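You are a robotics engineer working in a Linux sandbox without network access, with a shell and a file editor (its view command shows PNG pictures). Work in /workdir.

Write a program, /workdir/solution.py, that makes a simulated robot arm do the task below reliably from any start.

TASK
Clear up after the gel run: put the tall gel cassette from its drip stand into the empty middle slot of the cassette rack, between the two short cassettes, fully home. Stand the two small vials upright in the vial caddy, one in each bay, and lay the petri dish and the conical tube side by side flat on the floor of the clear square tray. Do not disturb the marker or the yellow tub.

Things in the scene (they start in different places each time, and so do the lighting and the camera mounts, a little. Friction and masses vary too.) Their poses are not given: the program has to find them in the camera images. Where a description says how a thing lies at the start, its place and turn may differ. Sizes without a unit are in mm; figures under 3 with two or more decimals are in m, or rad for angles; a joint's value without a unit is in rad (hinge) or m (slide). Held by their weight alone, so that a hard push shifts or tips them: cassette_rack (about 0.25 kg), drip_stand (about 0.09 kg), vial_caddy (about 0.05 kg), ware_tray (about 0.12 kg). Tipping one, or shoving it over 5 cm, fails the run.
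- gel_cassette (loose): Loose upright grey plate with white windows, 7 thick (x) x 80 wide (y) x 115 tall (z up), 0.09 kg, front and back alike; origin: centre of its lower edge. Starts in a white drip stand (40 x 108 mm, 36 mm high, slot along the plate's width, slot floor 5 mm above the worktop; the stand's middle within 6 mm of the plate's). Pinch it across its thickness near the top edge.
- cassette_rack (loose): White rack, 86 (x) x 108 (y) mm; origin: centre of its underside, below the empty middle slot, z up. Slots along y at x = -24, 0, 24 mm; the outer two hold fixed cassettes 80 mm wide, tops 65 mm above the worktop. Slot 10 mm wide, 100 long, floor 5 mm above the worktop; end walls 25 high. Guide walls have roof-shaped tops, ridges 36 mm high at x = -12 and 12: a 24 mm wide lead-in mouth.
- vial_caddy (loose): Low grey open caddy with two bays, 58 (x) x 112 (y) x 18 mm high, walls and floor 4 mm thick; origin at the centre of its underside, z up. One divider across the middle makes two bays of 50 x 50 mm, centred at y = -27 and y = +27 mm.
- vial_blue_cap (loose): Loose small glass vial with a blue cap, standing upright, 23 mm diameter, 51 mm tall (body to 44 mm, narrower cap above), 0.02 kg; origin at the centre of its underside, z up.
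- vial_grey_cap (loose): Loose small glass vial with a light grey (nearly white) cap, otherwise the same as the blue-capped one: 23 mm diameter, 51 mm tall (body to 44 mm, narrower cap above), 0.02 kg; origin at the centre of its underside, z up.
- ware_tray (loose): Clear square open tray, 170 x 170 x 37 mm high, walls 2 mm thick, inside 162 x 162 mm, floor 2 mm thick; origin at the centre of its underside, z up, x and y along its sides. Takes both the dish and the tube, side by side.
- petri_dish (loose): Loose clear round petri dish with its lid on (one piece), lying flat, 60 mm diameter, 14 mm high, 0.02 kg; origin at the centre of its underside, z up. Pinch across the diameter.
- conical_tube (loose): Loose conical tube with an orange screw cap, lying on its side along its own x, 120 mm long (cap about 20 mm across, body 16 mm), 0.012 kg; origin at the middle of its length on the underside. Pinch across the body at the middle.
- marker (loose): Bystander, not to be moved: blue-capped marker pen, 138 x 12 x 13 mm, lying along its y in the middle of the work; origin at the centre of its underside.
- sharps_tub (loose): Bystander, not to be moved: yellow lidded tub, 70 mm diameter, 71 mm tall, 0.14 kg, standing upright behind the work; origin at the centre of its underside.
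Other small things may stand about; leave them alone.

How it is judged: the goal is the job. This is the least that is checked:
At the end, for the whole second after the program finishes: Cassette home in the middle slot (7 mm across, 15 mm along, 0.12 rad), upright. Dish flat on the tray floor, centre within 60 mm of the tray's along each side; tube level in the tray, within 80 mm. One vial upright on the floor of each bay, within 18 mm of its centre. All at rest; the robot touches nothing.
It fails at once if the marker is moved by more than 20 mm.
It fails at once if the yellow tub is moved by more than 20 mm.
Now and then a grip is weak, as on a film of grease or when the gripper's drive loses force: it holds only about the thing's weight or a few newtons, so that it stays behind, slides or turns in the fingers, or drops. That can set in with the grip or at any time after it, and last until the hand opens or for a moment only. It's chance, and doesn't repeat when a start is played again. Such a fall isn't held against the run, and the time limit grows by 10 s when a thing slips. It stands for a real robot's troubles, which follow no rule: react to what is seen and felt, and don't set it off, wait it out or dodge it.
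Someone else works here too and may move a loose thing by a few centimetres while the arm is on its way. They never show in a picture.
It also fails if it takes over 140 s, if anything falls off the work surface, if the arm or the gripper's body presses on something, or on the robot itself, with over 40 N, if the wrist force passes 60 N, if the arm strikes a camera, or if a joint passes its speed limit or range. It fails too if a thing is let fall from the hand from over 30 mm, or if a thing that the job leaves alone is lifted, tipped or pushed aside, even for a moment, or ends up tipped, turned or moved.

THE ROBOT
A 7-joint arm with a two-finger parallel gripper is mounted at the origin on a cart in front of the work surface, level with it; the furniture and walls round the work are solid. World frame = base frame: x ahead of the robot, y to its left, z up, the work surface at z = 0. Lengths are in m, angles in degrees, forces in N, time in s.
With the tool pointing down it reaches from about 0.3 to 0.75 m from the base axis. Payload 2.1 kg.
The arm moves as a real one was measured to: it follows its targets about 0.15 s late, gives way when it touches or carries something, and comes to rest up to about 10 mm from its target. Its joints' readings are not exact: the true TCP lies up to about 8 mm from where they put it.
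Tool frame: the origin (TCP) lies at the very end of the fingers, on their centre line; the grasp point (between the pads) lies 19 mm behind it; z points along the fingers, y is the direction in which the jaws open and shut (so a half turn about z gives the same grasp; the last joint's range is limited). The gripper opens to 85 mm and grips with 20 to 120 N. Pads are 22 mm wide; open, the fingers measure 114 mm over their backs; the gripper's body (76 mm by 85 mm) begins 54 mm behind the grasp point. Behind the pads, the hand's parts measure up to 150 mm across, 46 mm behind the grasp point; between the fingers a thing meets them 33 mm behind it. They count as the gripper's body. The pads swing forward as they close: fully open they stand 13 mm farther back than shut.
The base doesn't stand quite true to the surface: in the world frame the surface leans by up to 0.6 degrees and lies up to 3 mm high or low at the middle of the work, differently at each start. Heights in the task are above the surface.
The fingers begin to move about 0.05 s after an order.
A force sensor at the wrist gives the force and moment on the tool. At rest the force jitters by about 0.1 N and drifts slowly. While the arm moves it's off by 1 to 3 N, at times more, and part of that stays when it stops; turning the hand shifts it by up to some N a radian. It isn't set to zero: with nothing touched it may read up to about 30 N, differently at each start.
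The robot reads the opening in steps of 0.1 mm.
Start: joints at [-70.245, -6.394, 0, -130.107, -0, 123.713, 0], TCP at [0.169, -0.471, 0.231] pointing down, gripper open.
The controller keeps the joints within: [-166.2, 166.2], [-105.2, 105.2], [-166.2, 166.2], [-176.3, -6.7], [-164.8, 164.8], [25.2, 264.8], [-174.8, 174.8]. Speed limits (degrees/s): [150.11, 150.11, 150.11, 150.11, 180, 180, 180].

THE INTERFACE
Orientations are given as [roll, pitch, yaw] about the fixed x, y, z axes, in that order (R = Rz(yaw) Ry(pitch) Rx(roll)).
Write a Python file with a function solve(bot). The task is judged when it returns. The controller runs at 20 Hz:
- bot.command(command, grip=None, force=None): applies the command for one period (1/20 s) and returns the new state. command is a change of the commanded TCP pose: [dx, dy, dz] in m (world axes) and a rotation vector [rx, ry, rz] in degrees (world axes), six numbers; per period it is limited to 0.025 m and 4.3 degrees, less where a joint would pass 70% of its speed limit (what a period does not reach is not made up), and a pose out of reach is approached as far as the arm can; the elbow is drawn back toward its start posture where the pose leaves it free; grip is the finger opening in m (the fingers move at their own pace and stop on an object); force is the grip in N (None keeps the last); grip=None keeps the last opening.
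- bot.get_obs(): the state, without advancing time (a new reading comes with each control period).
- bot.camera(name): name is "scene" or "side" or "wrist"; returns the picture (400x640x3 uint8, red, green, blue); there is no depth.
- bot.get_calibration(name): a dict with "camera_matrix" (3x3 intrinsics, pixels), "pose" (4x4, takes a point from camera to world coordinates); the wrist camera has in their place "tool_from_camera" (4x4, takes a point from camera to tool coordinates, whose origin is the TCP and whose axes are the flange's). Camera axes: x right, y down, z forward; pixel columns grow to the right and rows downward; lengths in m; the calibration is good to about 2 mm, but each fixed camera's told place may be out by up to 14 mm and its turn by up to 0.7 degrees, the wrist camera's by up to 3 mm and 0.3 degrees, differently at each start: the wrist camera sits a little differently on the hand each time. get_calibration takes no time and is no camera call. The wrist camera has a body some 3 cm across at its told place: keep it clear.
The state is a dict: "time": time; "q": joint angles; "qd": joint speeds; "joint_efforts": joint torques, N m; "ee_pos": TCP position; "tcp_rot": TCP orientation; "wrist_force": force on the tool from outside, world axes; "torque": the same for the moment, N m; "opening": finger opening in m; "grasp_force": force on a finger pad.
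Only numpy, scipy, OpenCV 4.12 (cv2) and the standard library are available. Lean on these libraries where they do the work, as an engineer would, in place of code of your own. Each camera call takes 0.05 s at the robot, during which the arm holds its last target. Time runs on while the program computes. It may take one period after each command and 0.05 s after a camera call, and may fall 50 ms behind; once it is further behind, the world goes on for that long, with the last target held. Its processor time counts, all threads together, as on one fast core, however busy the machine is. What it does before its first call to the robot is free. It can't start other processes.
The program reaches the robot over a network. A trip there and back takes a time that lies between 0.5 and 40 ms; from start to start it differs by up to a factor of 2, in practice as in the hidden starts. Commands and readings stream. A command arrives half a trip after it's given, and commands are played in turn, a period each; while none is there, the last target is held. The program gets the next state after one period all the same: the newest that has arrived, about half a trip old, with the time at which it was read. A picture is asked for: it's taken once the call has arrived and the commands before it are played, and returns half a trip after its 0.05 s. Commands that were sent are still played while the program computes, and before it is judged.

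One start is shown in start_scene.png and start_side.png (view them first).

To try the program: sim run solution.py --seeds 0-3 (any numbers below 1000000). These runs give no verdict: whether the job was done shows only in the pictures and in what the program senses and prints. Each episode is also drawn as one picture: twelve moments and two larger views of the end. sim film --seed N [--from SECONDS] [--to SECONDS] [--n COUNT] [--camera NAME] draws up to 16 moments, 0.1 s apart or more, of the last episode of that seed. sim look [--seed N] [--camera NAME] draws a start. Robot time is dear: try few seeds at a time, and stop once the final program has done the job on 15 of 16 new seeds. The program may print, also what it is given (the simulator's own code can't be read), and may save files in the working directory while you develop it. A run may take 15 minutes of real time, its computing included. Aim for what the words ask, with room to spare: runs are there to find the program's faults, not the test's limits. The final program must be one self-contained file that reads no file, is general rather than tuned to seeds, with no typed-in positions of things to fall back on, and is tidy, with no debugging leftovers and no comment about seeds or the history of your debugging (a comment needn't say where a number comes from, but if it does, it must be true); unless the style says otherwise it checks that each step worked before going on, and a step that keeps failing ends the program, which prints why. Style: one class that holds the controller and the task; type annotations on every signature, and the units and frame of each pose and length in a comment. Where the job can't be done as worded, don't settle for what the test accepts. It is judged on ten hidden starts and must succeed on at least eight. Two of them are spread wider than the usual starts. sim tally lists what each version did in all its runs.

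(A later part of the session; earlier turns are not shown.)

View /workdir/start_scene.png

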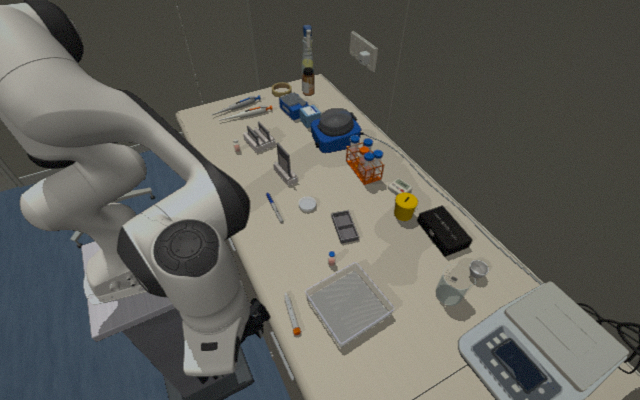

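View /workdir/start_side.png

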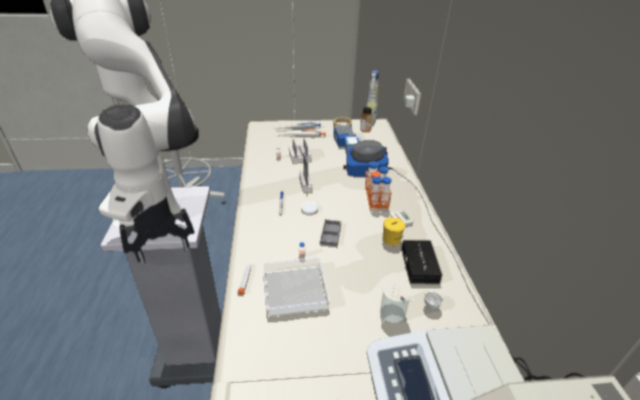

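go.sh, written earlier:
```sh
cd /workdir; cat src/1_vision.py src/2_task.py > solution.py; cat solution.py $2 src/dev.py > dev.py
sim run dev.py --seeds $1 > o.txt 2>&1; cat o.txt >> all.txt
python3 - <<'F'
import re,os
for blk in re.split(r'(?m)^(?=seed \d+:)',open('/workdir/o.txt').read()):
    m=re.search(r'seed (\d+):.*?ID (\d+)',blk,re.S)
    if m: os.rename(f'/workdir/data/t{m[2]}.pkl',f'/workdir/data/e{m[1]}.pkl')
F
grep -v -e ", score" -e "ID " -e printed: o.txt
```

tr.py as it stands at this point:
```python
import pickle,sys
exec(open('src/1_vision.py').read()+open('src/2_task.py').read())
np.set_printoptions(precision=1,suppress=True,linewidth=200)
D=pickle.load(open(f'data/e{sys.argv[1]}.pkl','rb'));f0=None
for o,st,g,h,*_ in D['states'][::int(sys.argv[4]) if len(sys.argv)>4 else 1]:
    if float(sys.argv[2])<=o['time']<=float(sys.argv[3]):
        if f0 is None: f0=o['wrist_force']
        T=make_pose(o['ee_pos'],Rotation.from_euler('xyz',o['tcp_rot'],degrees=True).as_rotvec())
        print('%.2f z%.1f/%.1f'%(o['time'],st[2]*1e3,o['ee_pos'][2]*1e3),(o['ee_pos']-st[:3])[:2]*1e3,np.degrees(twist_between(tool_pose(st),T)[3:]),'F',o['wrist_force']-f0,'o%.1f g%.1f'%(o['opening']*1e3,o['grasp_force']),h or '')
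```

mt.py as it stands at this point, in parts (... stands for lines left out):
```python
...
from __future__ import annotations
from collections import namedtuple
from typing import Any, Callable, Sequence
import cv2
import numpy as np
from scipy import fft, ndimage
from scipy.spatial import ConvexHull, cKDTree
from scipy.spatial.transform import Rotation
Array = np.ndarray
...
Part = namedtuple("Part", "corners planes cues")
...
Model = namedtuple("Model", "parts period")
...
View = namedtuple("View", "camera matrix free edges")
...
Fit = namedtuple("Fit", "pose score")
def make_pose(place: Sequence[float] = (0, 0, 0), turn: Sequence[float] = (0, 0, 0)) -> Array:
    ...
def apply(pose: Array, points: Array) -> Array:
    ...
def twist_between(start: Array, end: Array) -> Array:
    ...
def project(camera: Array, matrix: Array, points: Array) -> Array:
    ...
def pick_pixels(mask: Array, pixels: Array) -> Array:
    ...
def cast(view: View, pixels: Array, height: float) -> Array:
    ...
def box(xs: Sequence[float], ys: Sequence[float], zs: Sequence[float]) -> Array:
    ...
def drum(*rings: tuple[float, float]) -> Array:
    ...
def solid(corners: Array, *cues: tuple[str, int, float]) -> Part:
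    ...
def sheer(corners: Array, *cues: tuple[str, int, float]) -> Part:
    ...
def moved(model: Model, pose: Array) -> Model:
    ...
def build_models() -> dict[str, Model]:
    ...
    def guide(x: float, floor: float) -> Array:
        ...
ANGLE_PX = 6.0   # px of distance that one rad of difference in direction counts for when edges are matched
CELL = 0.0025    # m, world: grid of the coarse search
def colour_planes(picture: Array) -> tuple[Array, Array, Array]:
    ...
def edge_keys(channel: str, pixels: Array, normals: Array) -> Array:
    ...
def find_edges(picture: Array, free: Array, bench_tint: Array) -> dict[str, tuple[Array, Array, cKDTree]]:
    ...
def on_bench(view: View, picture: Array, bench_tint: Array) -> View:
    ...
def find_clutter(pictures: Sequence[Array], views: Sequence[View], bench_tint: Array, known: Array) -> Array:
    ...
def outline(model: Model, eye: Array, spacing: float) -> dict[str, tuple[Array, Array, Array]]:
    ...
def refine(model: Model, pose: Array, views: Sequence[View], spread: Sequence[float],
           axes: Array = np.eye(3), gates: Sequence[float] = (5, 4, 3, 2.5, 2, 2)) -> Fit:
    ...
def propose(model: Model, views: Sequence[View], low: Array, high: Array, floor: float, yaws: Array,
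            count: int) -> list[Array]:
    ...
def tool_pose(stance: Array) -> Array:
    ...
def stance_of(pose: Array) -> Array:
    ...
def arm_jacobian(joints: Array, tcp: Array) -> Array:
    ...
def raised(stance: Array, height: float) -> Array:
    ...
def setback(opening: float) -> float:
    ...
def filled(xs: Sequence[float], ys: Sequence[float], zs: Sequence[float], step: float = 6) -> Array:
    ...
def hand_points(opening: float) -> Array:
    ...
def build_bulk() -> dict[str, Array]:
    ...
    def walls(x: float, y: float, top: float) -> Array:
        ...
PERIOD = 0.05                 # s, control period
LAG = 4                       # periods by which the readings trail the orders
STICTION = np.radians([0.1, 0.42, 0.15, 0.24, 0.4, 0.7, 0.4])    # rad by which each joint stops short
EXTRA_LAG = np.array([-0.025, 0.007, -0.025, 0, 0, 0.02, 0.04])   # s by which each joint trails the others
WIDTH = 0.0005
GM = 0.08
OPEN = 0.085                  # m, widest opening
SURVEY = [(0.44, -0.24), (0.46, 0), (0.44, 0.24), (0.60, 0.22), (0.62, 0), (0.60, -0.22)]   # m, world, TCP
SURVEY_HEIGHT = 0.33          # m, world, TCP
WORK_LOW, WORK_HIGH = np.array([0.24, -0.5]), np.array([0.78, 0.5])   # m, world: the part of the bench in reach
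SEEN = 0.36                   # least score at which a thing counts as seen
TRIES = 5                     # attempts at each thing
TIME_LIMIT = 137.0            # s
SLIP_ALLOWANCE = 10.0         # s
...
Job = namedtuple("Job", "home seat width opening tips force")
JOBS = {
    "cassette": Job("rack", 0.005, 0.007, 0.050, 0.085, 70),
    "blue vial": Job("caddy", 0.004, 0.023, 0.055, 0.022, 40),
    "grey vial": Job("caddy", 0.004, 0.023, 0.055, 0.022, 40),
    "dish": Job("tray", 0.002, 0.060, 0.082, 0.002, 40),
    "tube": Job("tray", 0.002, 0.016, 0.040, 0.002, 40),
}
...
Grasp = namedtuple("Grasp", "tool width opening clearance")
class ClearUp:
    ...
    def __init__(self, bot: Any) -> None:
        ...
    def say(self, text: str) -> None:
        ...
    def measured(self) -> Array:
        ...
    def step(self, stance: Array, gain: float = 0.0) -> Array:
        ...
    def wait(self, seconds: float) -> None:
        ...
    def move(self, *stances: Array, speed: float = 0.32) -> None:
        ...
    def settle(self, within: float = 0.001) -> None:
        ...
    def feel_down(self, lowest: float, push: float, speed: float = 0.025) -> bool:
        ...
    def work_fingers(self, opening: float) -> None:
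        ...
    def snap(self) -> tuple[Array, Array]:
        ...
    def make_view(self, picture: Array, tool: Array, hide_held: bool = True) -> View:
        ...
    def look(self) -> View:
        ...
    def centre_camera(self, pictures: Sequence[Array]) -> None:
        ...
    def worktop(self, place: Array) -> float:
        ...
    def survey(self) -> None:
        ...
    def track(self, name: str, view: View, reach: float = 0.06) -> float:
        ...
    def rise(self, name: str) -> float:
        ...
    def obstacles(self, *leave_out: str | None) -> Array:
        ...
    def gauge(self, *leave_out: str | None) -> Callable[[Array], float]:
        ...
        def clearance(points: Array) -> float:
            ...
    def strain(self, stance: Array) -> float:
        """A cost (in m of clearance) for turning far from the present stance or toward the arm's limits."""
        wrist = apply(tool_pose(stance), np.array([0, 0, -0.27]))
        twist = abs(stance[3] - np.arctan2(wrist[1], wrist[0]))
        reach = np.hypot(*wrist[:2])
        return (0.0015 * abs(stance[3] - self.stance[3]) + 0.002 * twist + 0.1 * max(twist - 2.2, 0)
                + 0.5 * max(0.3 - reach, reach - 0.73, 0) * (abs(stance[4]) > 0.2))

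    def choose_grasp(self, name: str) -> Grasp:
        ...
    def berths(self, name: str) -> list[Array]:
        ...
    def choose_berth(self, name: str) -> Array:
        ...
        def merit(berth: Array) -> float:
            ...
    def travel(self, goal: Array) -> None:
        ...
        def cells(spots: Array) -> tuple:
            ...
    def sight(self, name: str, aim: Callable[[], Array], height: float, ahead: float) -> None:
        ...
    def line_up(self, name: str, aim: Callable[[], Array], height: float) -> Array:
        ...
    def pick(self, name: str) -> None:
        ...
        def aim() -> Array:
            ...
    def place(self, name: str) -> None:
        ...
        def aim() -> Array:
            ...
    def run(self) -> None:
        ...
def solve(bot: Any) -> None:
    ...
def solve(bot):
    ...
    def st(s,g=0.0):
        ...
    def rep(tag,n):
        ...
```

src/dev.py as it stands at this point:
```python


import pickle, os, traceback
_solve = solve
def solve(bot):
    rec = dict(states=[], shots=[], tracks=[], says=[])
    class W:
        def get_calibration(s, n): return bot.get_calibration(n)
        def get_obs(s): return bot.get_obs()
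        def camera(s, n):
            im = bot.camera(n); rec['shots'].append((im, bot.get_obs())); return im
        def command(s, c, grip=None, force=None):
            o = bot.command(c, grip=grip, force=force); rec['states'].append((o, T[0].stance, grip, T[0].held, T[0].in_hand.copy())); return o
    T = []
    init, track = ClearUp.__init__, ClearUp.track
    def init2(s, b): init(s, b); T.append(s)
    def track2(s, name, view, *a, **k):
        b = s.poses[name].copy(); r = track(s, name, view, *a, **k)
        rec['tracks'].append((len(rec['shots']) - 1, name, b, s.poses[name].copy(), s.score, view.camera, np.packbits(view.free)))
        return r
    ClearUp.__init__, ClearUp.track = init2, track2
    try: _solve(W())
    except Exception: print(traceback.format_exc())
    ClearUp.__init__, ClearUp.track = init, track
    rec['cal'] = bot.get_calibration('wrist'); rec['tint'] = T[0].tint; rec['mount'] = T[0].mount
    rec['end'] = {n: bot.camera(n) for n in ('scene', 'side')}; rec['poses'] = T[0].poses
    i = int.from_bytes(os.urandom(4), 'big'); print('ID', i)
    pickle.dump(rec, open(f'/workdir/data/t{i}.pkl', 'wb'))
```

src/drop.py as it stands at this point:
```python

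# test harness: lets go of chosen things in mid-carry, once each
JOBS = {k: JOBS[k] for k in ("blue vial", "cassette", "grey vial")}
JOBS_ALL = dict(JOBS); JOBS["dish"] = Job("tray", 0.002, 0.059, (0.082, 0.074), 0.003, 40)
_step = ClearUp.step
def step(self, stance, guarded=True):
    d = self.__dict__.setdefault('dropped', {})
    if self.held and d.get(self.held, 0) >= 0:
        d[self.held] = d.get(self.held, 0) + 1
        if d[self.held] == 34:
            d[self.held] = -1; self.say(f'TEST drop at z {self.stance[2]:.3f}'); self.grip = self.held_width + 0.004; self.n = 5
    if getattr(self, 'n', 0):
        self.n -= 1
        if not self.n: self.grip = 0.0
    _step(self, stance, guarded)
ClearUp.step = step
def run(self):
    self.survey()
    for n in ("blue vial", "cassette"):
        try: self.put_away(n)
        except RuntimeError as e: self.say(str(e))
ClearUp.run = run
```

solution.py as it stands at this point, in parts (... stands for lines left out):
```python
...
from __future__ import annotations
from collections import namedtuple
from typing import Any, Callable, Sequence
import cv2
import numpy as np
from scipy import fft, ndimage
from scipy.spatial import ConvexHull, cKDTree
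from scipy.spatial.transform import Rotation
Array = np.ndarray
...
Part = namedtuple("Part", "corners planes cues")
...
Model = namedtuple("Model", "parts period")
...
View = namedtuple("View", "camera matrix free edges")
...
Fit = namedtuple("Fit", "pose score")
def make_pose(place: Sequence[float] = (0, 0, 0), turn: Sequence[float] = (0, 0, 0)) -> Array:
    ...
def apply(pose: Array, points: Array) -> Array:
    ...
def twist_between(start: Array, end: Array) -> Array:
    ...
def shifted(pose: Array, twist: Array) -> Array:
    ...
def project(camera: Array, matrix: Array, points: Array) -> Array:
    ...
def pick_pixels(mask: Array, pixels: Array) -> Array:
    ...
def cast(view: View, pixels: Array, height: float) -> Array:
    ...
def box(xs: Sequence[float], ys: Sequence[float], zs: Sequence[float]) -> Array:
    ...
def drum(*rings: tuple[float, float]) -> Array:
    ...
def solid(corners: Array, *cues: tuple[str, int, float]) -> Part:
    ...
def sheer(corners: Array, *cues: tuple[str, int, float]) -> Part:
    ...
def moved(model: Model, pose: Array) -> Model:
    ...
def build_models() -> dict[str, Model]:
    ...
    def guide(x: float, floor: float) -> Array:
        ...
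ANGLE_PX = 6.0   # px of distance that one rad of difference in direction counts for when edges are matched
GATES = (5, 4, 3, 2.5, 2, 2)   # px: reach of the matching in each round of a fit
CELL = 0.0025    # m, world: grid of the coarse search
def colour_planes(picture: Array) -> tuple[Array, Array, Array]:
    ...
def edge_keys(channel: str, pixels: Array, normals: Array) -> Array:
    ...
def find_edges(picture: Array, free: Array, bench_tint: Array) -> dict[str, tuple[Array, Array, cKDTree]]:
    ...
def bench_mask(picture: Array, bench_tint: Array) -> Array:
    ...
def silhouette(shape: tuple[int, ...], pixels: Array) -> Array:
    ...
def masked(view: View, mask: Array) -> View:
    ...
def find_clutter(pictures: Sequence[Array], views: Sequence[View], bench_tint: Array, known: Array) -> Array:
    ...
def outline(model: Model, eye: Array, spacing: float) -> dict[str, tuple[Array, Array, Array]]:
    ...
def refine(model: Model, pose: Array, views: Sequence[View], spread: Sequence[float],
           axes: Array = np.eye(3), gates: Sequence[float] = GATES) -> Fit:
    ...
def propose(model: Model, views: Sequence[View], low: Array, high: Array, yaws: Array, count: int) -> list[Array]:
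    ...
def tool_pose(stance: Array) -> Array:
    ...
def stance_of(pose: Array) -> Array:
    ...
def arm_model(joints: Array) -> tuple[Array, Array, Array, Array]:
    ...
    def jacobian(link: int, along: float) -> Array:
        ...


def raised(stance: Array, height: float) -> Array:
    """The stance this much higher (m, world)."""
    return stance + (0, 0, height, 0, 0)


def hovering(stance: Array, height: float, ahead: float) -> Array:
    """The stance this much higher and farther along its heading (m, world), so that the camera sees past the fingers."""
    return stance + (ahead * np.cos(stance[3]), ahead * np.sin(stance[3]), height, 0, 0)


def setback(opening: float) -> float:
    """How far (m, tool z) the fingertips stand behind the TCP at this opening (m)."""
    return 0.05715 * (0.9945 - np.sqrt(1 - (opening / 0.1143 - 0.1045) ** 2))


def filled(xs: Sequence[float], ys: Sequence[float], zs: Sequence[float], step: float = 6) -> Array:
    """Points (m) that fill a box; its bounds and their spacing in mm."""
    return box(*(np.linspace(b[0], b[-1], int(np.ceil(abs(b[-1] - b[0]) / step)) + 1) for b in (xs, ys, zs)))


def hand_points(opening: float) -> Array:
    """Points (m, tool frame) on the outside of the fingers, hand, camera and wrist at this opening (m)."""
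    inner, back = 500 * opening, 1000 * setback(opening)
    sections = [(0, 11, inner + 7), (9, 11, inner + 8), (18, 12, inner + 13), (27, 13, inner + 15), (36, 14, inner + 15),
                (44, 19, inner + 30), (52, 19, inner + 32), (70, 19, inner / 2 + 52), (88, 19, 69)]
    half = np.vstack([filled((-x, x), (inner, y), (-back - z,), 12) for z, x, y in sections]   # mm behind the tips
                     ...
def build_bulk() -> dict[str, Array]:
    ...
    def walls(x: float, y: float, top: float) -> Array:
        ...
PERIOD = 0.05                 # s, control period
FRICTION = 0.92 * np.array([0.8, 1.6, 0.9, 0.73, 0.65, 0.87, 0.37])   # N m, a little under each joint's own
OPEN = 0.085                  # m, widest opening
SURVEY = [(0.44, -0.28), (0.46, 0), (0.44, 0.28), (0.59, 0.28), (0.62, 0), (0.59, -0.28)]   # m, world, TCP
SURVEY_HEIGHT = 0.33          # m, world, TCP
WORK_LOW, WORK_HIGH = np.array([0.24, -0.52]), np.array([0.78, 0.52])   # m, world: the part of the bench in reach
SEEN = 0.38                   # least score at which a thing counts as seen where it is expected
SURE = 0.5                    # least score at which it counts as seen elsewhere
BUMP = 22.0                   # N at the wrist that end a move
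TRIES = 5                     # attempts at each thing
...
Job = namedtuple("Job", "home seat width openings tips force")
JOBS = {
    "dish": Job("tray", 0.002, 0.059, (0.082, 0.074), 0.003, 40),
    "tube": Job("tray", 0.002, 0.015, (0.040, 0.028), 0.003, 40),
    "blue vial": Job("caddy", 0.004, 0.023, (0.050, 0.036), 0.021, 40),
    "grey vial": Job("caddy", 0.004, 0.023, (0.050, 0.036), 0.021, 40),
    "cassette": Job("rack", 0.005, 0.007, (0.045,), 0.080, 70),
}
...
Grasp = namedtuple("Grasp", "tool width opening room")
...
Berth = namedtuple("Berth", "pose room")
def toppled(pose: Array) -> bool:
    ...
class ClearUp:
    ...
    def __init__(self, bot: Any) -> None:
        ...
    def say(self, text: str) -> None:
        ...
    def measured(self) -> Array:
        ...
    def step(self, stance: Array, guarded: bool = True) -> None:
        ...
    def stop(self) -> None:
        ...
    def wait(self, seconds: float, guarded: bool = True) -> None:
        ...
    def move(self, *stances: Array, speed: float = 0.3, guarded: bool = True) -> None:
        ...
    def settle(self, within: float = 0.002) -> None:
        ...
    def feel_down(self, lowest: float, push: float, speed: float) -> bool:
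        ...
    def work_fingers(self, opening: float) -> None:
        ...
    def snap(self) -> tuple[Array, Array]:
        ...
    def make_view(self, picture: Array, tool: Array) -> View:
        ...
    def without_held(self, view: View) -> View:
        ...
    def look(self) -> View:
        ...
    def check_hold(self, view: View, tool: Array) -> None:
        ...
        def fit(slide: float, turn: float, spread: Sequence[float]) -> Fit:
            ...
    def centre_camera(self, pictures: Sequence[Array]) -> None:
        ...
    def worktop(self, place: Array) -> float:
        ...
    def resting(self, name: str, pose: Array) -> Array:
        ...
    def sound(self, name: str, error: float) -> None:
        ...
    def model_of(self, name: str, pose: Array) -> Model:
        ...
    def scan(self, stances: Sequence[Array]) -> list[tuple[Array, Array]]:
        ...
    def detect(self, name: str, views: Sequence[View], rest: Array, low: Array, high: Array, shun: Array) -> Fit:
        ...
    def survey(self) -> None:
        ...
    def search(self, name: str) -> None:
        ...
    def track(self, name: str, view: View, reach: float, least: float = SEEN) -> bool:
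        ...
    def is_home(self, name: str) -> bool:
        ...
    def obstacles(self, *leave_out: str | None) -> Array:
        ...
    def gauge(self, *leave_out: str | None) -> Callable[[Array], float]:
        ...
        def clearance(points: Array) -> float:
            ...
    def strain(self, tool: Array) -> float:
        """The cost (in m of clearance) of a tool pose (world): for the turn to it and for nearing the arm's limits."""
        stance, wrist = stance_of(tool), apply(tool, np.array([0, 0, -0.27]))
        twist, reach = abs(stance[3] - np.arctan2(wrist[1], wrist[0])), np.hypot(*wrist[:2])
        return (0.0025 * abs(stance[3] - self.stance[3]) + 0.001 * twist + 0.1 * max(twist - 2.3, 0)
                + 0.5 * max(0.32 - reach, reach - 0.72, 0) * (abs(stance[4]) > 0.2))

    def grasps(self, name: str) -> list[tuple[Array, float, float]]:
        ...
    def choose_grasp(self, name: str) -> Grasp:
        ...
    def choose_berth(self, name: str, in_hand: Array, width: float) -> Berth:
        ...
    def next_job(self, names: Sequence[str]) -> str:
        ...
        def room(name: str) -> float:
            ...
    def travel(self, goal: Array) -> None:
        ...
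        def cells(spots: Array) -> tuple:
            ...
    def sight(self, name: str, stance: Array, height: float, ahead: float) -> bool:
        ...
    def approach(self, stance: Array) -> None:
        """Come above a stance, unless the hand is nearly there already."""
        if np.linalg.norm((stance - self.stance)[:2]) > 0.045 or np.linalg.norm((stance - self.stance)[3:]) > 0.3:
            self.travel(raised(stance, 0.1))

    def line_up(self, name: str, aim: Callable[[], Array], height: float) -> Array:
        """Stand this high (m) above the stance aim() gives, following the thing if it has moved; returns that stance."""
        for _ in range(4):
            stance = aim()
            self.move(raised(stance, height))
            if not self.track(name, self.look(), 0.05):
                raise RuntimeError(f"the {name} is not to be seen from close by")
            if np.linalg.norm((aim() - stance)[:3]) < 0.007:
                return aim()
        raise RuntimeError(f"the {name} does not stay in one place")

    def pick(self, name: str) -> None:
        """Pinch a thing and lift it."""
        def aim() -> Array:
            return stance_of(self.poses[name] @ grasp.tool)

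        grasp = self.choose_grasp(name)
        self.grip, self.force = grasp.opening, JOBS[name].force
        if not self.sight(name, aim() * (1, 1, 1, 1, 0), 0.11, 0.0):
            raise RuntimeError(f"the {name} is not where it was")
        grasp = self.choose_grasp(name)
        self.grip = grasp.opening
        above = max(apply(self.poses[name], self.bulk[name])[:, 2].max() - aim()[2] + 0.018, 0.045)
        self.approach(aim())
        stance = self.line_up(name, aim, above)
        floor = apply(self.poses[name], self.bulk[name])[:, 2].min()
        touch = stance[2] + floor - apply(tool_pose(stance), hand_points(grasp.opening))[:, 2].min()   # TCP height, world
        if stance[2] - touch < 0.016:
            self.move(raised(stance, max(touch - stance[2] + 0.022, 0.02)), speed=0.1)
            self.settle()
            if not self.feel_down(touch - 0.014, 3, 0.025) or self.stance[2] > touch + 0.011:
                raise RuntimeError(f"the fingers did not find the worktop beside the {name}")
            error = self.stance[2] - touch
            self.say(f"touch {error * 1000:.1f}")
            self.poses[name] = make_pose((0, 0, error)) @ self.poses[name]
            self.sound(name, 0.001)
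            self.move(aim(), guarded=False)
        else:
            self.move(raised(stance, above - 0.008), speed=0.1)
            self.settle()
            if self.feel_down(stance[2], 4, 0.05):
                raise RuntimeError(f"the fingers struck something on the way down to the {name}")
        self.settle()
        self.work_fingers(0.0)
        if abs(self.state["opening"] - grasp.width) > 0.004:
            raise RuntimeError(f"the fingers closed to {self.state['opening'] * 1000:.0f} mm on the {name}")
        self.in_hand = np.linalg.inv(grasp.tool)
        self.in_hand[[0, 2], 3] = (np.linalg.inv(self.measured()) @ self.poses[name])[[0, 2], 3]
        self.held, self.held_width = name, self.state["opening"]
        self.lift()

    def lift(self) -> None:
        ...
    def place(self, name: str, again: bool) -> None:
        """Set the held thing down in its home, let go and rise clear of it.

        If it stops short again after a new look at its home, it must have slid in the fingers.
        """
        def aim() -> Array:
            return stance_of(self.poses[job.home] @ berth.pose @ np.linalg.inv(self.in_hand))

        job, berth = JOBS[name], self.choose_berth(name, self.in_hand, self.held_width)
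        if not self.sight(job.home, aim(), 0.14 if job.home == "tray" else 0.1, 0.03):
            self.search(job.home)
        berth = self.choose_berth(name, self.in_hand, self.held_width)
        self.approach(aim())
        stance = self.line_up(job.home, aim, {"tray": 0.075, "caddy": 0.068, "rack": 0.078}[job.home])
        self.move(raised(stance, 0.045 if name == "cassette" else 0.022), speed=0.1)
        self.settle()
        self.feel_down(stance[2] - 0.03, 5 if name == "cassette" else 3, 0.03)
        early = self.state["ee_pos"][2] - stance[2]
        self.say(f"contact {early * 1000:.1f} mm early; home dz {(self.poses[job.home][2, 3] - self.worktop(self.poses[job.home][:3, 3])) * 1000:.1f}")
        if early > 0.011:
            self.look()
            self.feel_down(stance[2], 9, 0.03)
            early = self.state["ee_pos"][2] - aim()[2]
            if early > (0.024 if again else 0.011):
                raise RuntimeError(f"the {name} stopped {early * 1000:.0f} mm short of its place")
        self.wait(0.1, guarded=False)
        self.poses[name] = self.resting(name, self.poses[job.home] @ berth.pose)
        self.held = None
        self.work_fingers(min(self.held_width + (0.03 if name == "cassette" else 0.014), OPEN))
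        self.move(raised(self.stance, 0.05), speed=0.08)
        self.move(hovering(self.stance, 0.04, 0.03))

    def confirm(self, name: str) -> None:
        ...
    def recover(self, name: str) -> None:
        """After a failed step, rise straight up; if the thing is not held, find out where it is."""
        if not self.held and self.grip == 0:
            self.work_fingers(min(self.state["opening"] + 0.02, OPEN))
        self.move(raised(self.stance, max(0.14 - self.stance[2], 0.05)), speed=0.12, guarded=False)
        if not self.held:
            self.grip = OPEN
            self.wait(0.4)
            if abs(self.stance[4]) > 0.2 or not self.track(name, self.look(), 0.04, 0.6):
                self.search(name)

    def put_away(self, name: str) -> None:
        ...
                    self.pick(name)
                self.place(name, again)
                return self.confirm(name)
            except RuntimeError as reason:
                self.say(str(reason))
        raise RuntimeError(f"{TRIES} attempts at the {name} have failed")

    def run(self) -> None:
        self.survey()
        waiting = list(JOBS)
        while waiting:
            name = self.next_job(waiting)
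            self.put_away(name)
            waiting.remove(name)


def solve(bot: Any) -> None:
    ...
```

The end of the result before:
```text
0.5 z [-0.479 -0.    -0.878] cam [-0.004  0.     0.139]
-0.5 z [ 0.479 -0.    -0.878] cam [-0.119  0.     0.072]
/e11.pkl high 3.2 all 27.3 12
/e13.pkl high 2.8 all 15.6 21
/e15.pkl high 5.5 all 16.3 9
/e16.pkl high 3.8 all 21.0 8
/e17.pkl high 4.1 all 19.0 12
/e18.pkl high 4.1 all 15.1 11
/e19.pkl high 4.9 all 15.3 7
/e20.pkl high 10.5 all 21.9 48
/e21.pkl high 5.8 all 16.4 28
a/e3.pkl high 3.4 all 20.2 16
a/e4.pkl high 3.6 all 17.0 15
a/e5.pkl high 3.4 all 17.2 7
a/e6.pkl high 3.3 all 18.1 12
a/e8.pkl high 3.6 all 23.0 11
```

```bash
cd /workdir; python3 - <<'F'
import pickle,glob,numpy as np
np.set_printoptions(precision=1,suppress=True)
for n in (11,8,16,17,19):
    D=pickle.load(open(f'data/e{n}.pkl','rb')); idle=D['states'][0][0]['wrist_force'].copy(); print(n)
    for r in D['states']:
        l=r[0]['wrist_force']-idle; n=np.linalg.norm(l); idle+=(0.015 if n>7 else 0.06)*l
        if n>7: print('  %.2f'%r[0]['time'],l,'z %.1f/%.1f'%(r[1][2]*1e3,r[0]['ee_pos'][2]*1e3),'o %.1f'%(r[0]['opening']*1e3),r[2],r[3])
F
```

```text
11
  16.16 [-11.6  -0.1  24.7] z -15.2/-12.8 o 82.1 0.082 None
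  16.21 [-6.4 -3.3 14.3] z -11.4/-12.7 o 82.1 0.082 None
  16.26 [-5.  -4.5 14.6] z -8.3/-12.7 o 82.1 0.082 None
  17.06 [-5.4 -2.5 16.1] z -2.6/-3.0 o 58.5 0.0 None
  29.98 [-5.4  3.7 13.1] z -3.1/-0.4 o 40.0 0.04 None
  30.02 [-5.   5.5 11.3] z 0.8/-0.4 o 40.0 0.04 None
  30.07 [-5.6  4.  11.6] z 3.1/-0.4 o 40.0 0.04 None
  30.68 [-2.6  2.2 12.1] z 4.5/3.6 o 14.6 0.0 None
  36.27 [-1.4  1.1  7.2] z 3.4/8.6 o 14.6 0.0 tube
  59.02 [-4.3 -2.7 17.1] z 18.8/23.4 o 21.0 0.0 grey vial
  86.07 [-0.3  1.9  7. ] z 88.0/88.0 o 6.1 0.0 cassette
  86.12 [-0.6  1.6  7.5] z 88.0/87.9 o 6.1 0.0 cassette
8
  15.44 [-7.4  5.2 21.2] z -10.6/-7.8 o 82.1 0.082 None
  15.49 [-5.8  2.9 14.9] z -6.4/-7.7 o 82.1 0.082 None
  15.54 [-4.8  3.3 13.9] z -3.3/-7.7 o 82.1 0.082 None
  16.19 [-3.7  2.4 14.8] z 2.0/1.7 o 58.4 0.0 None
  21.28 [-3.5 -0.2  9.3] z 1.6/4.7 o 58.3 0.0 dish
  27.32 [-6.8 -4.6 12.4] z 3.4/2.2 o 40.0 0.04 None
  27.38 [-7.2 -4.1 14.1] z 5.6/2.2 o 40.0 0.04 None
  27.98 [-1.9 -1.4  9.4] z 6.8/5.5 o 14.6 0.0 None
  45.50 [-4.6 -2.4 17.8] z 21.7/26.4 o 21.0 0.0 blue vial
  59.72 [-1.1  0.1  8.4] z 24.0/23.9 o 21.3 0.0 grey vial
  59.77 [-1.4 -0.3  8. ] z 24.0/24.0 o 21.3 0.0 grey vial
16
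  15.84 [-7.6  3.8 19.2] z -6.9/-4.3 o 82.1 0.082 None
  15.89 [-5.7  2.5 13.7] z -2.9/-4.3 o 82.1 0.082 None
  15.94 [-4.6  2.8 11.2] z 0.2/-4.3 o 82.1 0.082 None
  29.29 [-4.2 -5.  15. ] z 2.2/4.5 o 40.0 0.04 None
  29.34 [-4.7 -5.1  9.7] z 5.6/4.5 o 40.0 0.04 None
  29.39 [-4.9 -4.8  8.8] z 7.6/4.6 o 40.0 0.04 None
  36.73 [-4.7  0.9 17. ] z 8.6/12.9 o 14.6 0.0 tube
  62.08 [-3.8  2.2 15.9] z 25.2/29.6 o 21.1 0.0 grey vial
17
  15.55 [-8.5  0.2 17. ] z -9.2/-6.4 o 82.1 0.082 None
  15.60 [-6.  -0.8 12.5] z -5.1/-6.5 o 82.1 0.082 None
  15.65 [-5.2 -0.8 11.6] z -2.0/-6.4 o 82.1 0.082 None
  16.30 [-5.9 -1.  14.2] z 3.5/3.1 o 58.4 0.0 None
  28.08 [-5.4 -4.2 10.2] z 4.1/7.2 o 40.0 0.04 None
  28.13 [-4.7 -4.8  9. ] z 8.3/7.2 o 40.0 0.04 None
  28.18 [-4.2 -5.1  9.4] z 10.5/7.2 o 40.0 0.04 None
  28.78 [-1.6 -2.3  9.5] z 11.9/10.8 o 14.6 0.0 None
  36.06 [-1.  -2.3  7.8] z 8.1/13.4 o 14.6 0.0 tube
  50.10 [-4.2 -1.  17.1] z 24.4/28.6 o 21.0 0.0 blue vial
  61.62 [-2.9 -0.3 10. ] z 25.8/30.5 o 21.1 0.0 grey vial
  75.37 [-2.4 -2.6 12.4] z 85.3/88.8 o 6.3 0.0 cassette
19
  17.13 [-3.6 -5.3  9.7] z -8.2/-5.3 o 82.1 0.082 None
  17.18 [-3.2 -3.6  8.6] z -4.0/-5.3 o 82.1 0.082 None
  17.23 [-3.2 -3.   8.4] z -0.9/-5.3 o 82.1 0.082 None
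  29.51 [-7.9 -3.4 12.6] z -0.4/2.3 o 40.0 0.04 None
  29.56 [-7.5 -2.7 12.8] z 3.4/2.3 o 40.0 0.04 None
  29.61 [-7.5 -1.6 12.8] z 5.6/2.3 o 40.0 0.04 None
  61.70 [-2.1  0.   8.8] z 23.9/31.0 o 20.9 0.0 grey vial
```

```bash
cd /workdir; python3 - <<'F'
p='src/2_task.py'; s=open(p).read()
def rep(a,b,n=1):
    global s
    assert s.count(a)==n,(a,s.count(a))
    s=s.replace(a,b)
rep('''def hovering(stance: Array, height: float, ahead: float) -> Array:
    """The stance this much higher and farther along its heading (m, world), so that the camera sees past the fingers."""
    return stance + (ahead * np.cos(stance[3]), ahead * np.sin(stance[3]), height, 0, 0)
''','''def hovering(stance: Array, height: float, ahead: float) -> Array:
    """The stance this much higher and farther along its heading (m, world), pointing down: for a look from above."""
    return stance + (ahead * np.cos(stance[3]), ahead * np.sin(stance[3]), height, 0, -stance[4])


def leaning(stance: Array) -> bool:
    """Whether the tool is far from pointing down in a stance (world)."""
    return abs(stance[4]) > 0.2


def overreach(tool: Array) -> float:
    """How far (m) the wrist lies outside the range the arm can bring it to, for a tool pose (world); else negative."""
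    wrist = apply(tool, np.array([0, 0, -0.28]))
    outward = np.hypot(*wrist[:2])
    return max(0.26 - outward, np.hypot(outward - 0.08, wrist[2] - 0.333) - 0.7)
''')
rep('''        twist, reach = abs(stance[3] - np.arctan2(wrist[1], wrist[0])), np.hypot(*wrist[:2])
''','''        twist = abs(stance[3] - np.arctan2(wrist[1], wrist[0]))
''')
rep('''+ 0.5 * max(0.32 - reach, reach - 0.72, 0) * (abs(stance[4]) > 0.2))''','''+ 0.5 * max(overreach(tool) + 0.03, 0) * leaning(stance))''')
rep("aim() * (1, 1, 1, 1, 0), 0.11","aim(), 0.11")
rep('''        if np.linalg.norm((stance - self.stance)[:2]) > 0.045''','''        if leaning(stance) and overreach(tool_pose(stance)) > 0:
            raise RuntimeError("the place is out of reach for a leaning hand")
        if np.linalg.norm((stance - self.stance)[:2]) > 0.045''')
rep('''        """Stand this high (m) above the stance aim() gives, following the thing if it has moved; returns that stance."""''',
'''        """Stand this high (m) above the stance (world) aim() gives, following the thing if it has moved.

        Returns that stance. A leaning hand may hide the thing; then the last look from above counts.
        """''')
rep("if not self.track(name, self.look(), 0.05):","if not self.track(name, self.look(), 0.05, SURE if leaning(stance) else SEEN) and not leaning(stance):")
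rep('''        self.move(hovering(self.stance, 0.04, 0.03))
''','''        self.move(hovering(self.stance, 0.04, 0.03))
''')
rep('''            if abs(self.stance[4]) > 0.2 or not self.track''','''            if self.falls or leaning(self.stance) or not self.track''')
a=s.index('    def run(self)'); b=s.index('def solve')
s=s[:a]+'''    def upset(self, name: str) -> bool:
        """Whether a falling thing has knocked this one, which was put away before, out of its place."""
        place = self.poses[name][:3, 3]
        if all(np.linalg.norm((place - fall)[:2]) > 0.12 for fall in self.falls):
            return False
        stance = np.r_[place + (0, 0, JOBS[name].tips), stance_of(self.poses[name] @ self.choose_grasp(name).tool)[3], 0]
        return not (self.sight(name, stance, 0.11, 0.03) and self.is_home(name))

    def run(self) -> None:
        """Do the whole task."""
        self.survey()
        waiting = list(JOBS)
        while waiting:
            name, self.falls = self.next_job(waiting), []
            self.put_away(name)
            self.say(f"the {name} is in the {JOBS[name].home}")
            waiting = [other for other in JOBS if other != name and (other in waiting or self.upset(other))]
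        self.say("all is put away")


'''+s[b:]
open(p,'w').write(s)

p='src/dev.py'; s=open(p).read()
rep("b = s.poses[name].copy(); r = track(s, name, view, *a, **k)","b = s.poses[name].copy(); del SC[:]; r = track(s, name, view, *a, **k); s.score = max(SC)")
rep("    T = []\n","""    T = []; SC = []
    global refine
    rf = refine
    def refine(*a, **k):
        f = rf(*a, **k); SC.append(f.score); return f
""")
rep("    rec['cal']","    refine = rf\n    rec['cal']")
open(p,'w').write(s)
F
grep -n "hovering" src/2_task.py
```

```text
45:def hovering(stance: Array, height: float, ahead: float) -> Array:
579:            self.travel(hovering(stance, height + extra, ahead))
694:        self.move(hovering(self.stance, 0.04, 0.03))
```

```bash
cd /workdir; python3 - <<'F'
s=open('src/drop.py').read()
s=s.replace("        try: self.put_away(n)\n","        self.falls = []\n        try: self.put_away(n); self.say('DONE ' + n)\n")
open('src/drop.py','w').write(s)
F
bash go.sh 20-22 src/drop.py
```

```text
seed 20: ran (69.3 s, 5.68 s of it while the program computed)
  peaks (forces smoothed over 0.04 s; joint_speed as a share of its limit): {'wrist_N': 5.57, 'joint_speed': 0.68}; upsets: ['cassette_rack was moved 26 mm at 11.9 s']
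      18.2 s  TEST drop at z 0.123
      18.6 s  the blue vial slipped out of the fingers
      21.9 s  found the blue vial again at [0.473 0.022 0.01 ], lying
      38.6 s  DONE blue vial
      46.9 s  TEST drop at z 0.183
      47.2 s  the cassette slipped out of the fingers
      51.8 s  found the cassette again at [0.535 0.13  0.004], lying
      53.4 s  the place is out of reach for a leaning hand
      56.5 s  found the cassette again at [0.535 0.13  0.003], lying
      58.1 s  the place is out of reach for a leaning hand
      61.3 s  found the cassette again at [0.535 0.131 0.006], lying
      62.9 s  the place is out of reach for a leaning hand
      66.1 s  found the cassette again at [0.535 0.131 0.005], lying
      67.7 s  the place is out of reach for a leaning hand
      67.7 s  5 attempts at the cassette have failed
seed 21: ran (51.54 s, 3.61 s of it while the program computed)
  peaks (forces smoothed over 0.04 s; joint_speed as a share of its limit): {'wrist_N': 6.41, 'joint_speed': 0.52}
      17.4 s  TEST drop at z 0.176
      17.8 s  the blue vial slipped out of the fingers
      21.2 s  found the blue vial again at [ 0.51  -0.191  0.013], lying
      37.9 s  DONE blue vial
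      44.8 s  TEST drop at z 0.185
      45.1 s  the cassette slipped out of the fingers
      49.6 s  found the cassette again at [ 0.554 -0.104  0.009], as it should stand
      49.6 s  DONE cassette
seed 22: ran (87.14 s, 5.8 s of it while the program computed)
  peaks (forces smoothed over 0.04 s; joint_speed as a share of its limit): {'wrist_N': 11.32, 'joint_speed': 0.79}
      17.4 s  TEST drop at z 0.122
      17.7 s  the blue vial slipped out of the fingers
      21.0 s  found the blue vial again at [ 0.73  -0.339  0.011], lying
      23.9 s  the place is out of reach for a leaning hand
      27.8 s  found the blue vial again at [ 0.725 -0.342  0.013], lying
      30.3 s  the place is out of reach for a leaning hand
      34.2 s  found the blue vial again at [ 0.725 -0.342  0.013], lying
      36.7 s  the place is out of reach for a leaning hand
      40.6 s  found the blue vial again at [ 0.726 -0.342  0.014], lying
      43.1 s  the place is out of reach for a leaning hand
      43.1 s  5 attempts at the blue vial have failed
      51.6 s  TEST drop at z 0.180
      51.9 s  the cassette slipped out of the fingers
      56.8 s  found the cassette again at [0.515 0.259 0.003], lying
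      62.5 s  the fingers did not find the worktop beside the cassette
      67.2 s  found the cassette again at [0.515 0.259 0.005], lying
      85.7 s  DONE cassette
seed 20 drawn, picture: /workdir/pics/film_37_20.png
seed 21 drawn, picture: /workdir/pics/film_37_21.png
seed 22 drawn, picture: /workdir/pics/film_37_22.png
3 run
```

View /workdir/pics/film_37_22.png

View /workdir/pics/film_37_21.png

```bash
cd /workdir; python3 tr.py 22 59.5 63 2; python3 - <<'F'
import pickle,numpy as np
np.set_printoptions(precision=3,suppress=True)
for n,k in ((20,'cassette'),(22,'blue vial')):
    D=pickle.load(open(f'data/e{n}.pkl','rb')); print(D['poses'][k])
F
```

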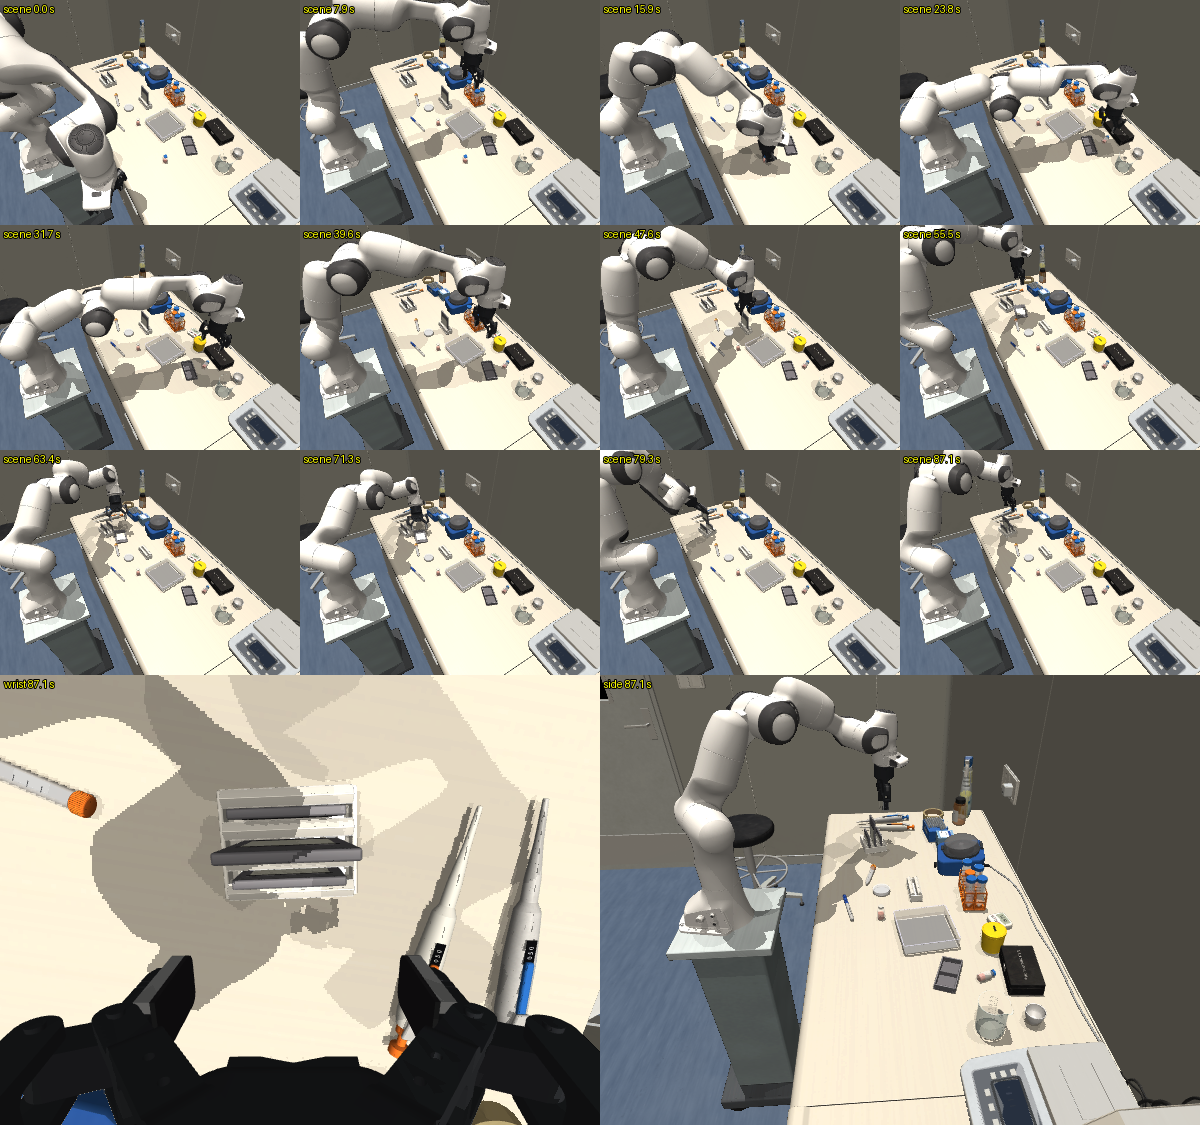

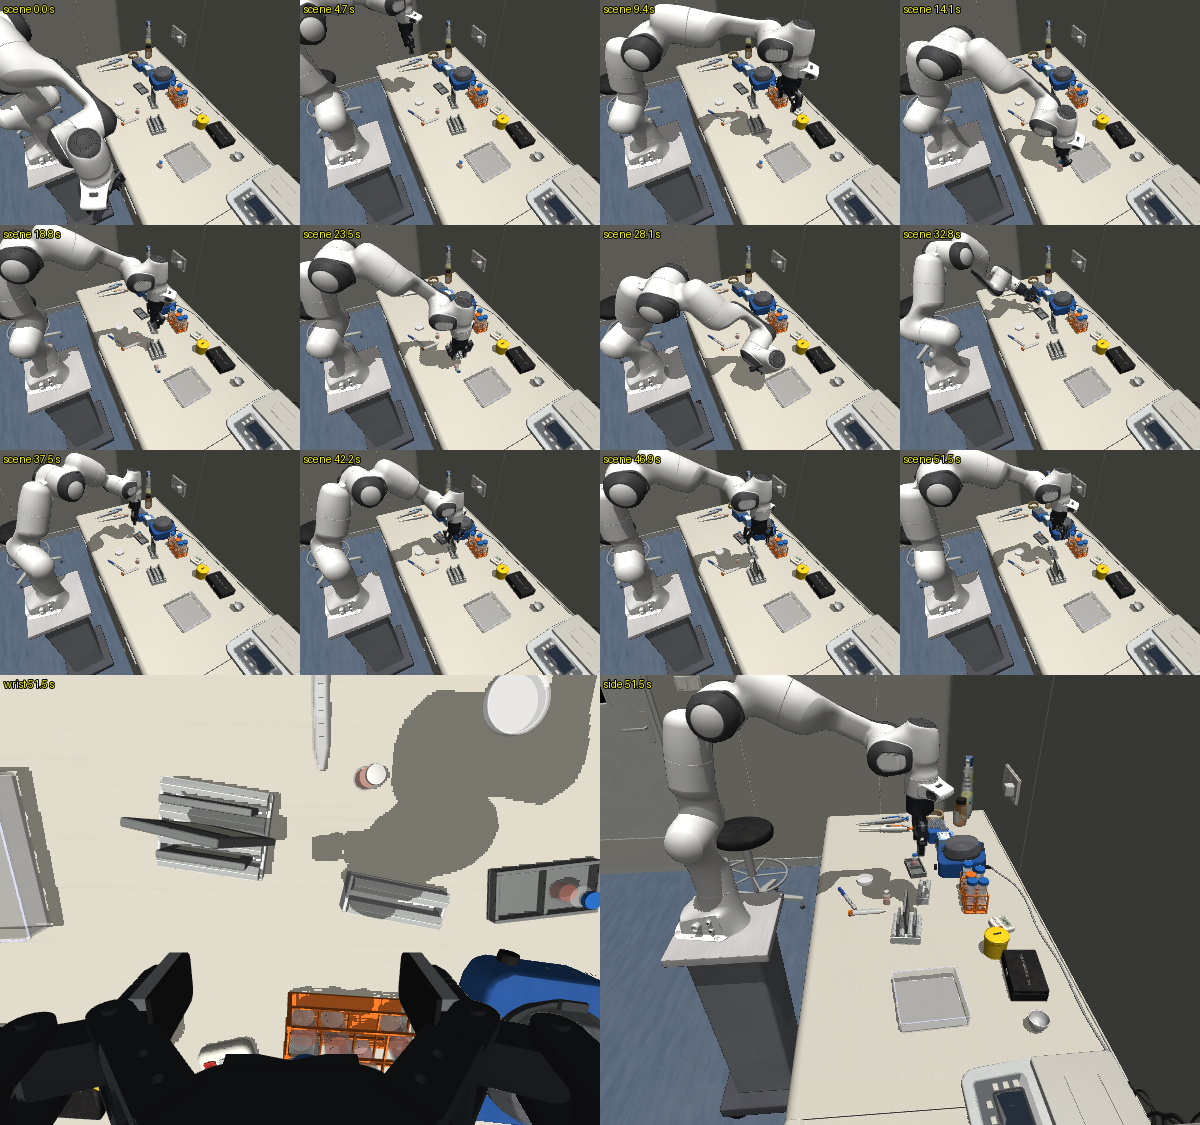

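```text
59.50 z110.1/112.4 [-1.2 -0.2] [ 4.9 -1.4 -0.1] F [0. 0. 0.] o85.0 g0.0 
59.60 z109.3/112.1 [-2.7 -0.3] [ 8.3 -1.8 -0.2] F [ 0.8 -0.5  0.2] o85.0 g0.0 
59.70 z108.4/111.7 [-4.2  1.3] [10.4 -1.9 -0.1] F [0.1 0.3 0.9] o85.0 g0.0 
59.80 z107.5/109.7 [-4.4  2.4] [11.6 -1.8 -0. ] F [0.3 1.1 1.1] o85.0 g0.0 
59.90 z106.6/106.4 [-3.2  1.4] [11.9 -1.7  0. ] F [0.1 1.4 0.3] o85.0 g0.0 
60.00 z105.9/103.8 [-1.2 -1.3] [10.7 -1.4  0.1] F [-0.4  0.7 -0.4] o85.0 g0.0 
60.10 z105.5/101.6 [-2.1 -5.9] [ 7.2 -0.3  0.1] F [-0.1  0.4 -0.4] o85.0 g0.0 
60.20 z105.4/99.2 [-1.5 -5.5] [2.7 0.4 0.2] F [ 0.7  2.  -2. ] o85.0 g0.0 
60.30 z99.5/99.7 [-1. -1.] [0.7 0.1 0.4] F [-0.   1.8 -1.3] o85.0 g0.0 
60.40 z85.3/101.4 [-1.2  2. ] [ 0.5 -0.3  0.5] F [0.2 1.1 1.1] o85.0 g0.0 
60.50 z68.7/96.5 [-2.5  0.9] [ 0.1 -0.2  0.3] F [0.4 0.1 1.8] o85.0 g0.0 
60.60 z55.2/79.3 [-1.   1.9] [ 0.4 -0.4  0.3] F [0.9 0.7 1.1] o85.0 g0.0 
60.70 z50.4/60.0 [-0.2  1.5] [ 0.5 -0.4  0.4] F [ 0.1  1.1 -1.1] o85.0 g0.0 
60.80 z50.4/49.5 [-1.2 -0.8] [ 0.1 -0.1  0.4] F [-0.2  0.4 -2.2] o85.0 g0.0 
60.90 z50.4/49.4 [-0.5 -0.8] [ 0.1 -0.2  0.4] F [-0.1  0.9 -0.1] o85.0 g0.0 
61.14 z48.9/51.0 [0.9 0.5] [ 0.5 -0.4  0.1] F [ 0.1  0.9 -0.1] o85.0 g0.0 
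61.24 z39.7/50.8 [0.3 1. ] [ 0.5 -0.4  0.3] F [0.3 1.  0.1] o85.0 g0.0 
61.34 z28.9/47.1 [-1.8  0.7] [ 0.4 -0.1  0.4] F [-0.   0.8  0.5] o85.0 g0.0 
61.44 z24.6/37.4 [-4.3 -1.9] [-0.   0.3 -0. ] F [-0.5 -0.5 -0.6] o85.0 g0.0 
61.54 z24.6/26.3 [-2.  -1.6] [0.2 0.  0.2] F [ 0.7  0.5 -1.3] o85.0 g0.0 
61.64 z24.6/24.0 [-1.4 -1. ] [ 0.3 -0.1  0.4] F [-0.3  0.5 -0.6] o85.0 g0.0 
61.74 z24.6/25.5 [-0.2  0.2] [ 0.3 -0.4  0.4] F [0.2 1.  0.3] o85.0 g0.0 
61.84 z24.6/25.9 [0.1 0.4] [ 0.4 -0.5  0.3] F [ 0.1  0.7 -0.2] o85.0 g0.0 
61.94 z23.3/25.9 [0.1 0.2] [ 0.4 -0.4  0.2] F [-0.   0.7 -0.2] o85.0 g0.0 
62.04 z20.8/25.8 [-0.  -0.1] [ 0.5 -0.4  0.1] F [ 0.3  0.8 -0.1] o85.0 g0.0 
62.14 z18.3/24.4 [-0.6 -0.5] [ 0.4 -0.3  0. ] F [ 0.3  0.7 -0.1] o85.0 g0.0 
62.24 z15.8/22.2 [-1.7 -1. ] [ 0.2 -0.2  0.1] F [ 0.2  1.2 -0.1] o85.0 g0.0 
62.34 z13.3/20.4 [-2.3 -1.6] [ 0.  -0.1  0.1] F [-0.1 -0.4  2.4] o85.0 g0.0 
62.44 z10.8/19.8 [-2.  -2.5] [-0.  -0.   0.1] F [ 0.  -0.   2.4] o85.0 g0.0 
62.54 z20.2/18.8 [ 0.  -0.4] [-0.   0.1 -0. ] F [ 0.5 -0.1  0.9] o85.0 g0.0 
62.64 z26.4/17.4 [-0.6 -1. ] [-0.1  0.2 -0.1] F [-0.4 -0.4 -1.1] o85.0 g0.0 
62.74 z37.6/21.8 [-0.2 -0.7] [-0.2 -0.1  0.1] F [ 0.7  0.3 -1.9] o85.0 g0.0 
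62.84 z52.4/33.7 [1.2 1.5] [ 0.1 -0.6  0.3] F [ 0.8  0.3 -1.8] o85.0 g0.0 
62.94 z69.4/49.9 [1.1 2.8] [ 0.3 -0.7  0.4] F [-0.   0.9 -0.6] o85.0 g0.0 
[[-0.001 -0.284  0.959  0.534]
 [ 0.041  0.958  0.284  0.133]
 [-0.999  0.04   0.01   0.005]
 [ 0.     0.     0.     1.   ]]
[[ 0.05  -0.339  0.94   0.73 ]
 [ 0.006  0.941  0.339 -0.336]
 [-0.999 -0.012  0.048  0.011]
 [ 0.     0.     0.     1.   ]]
```

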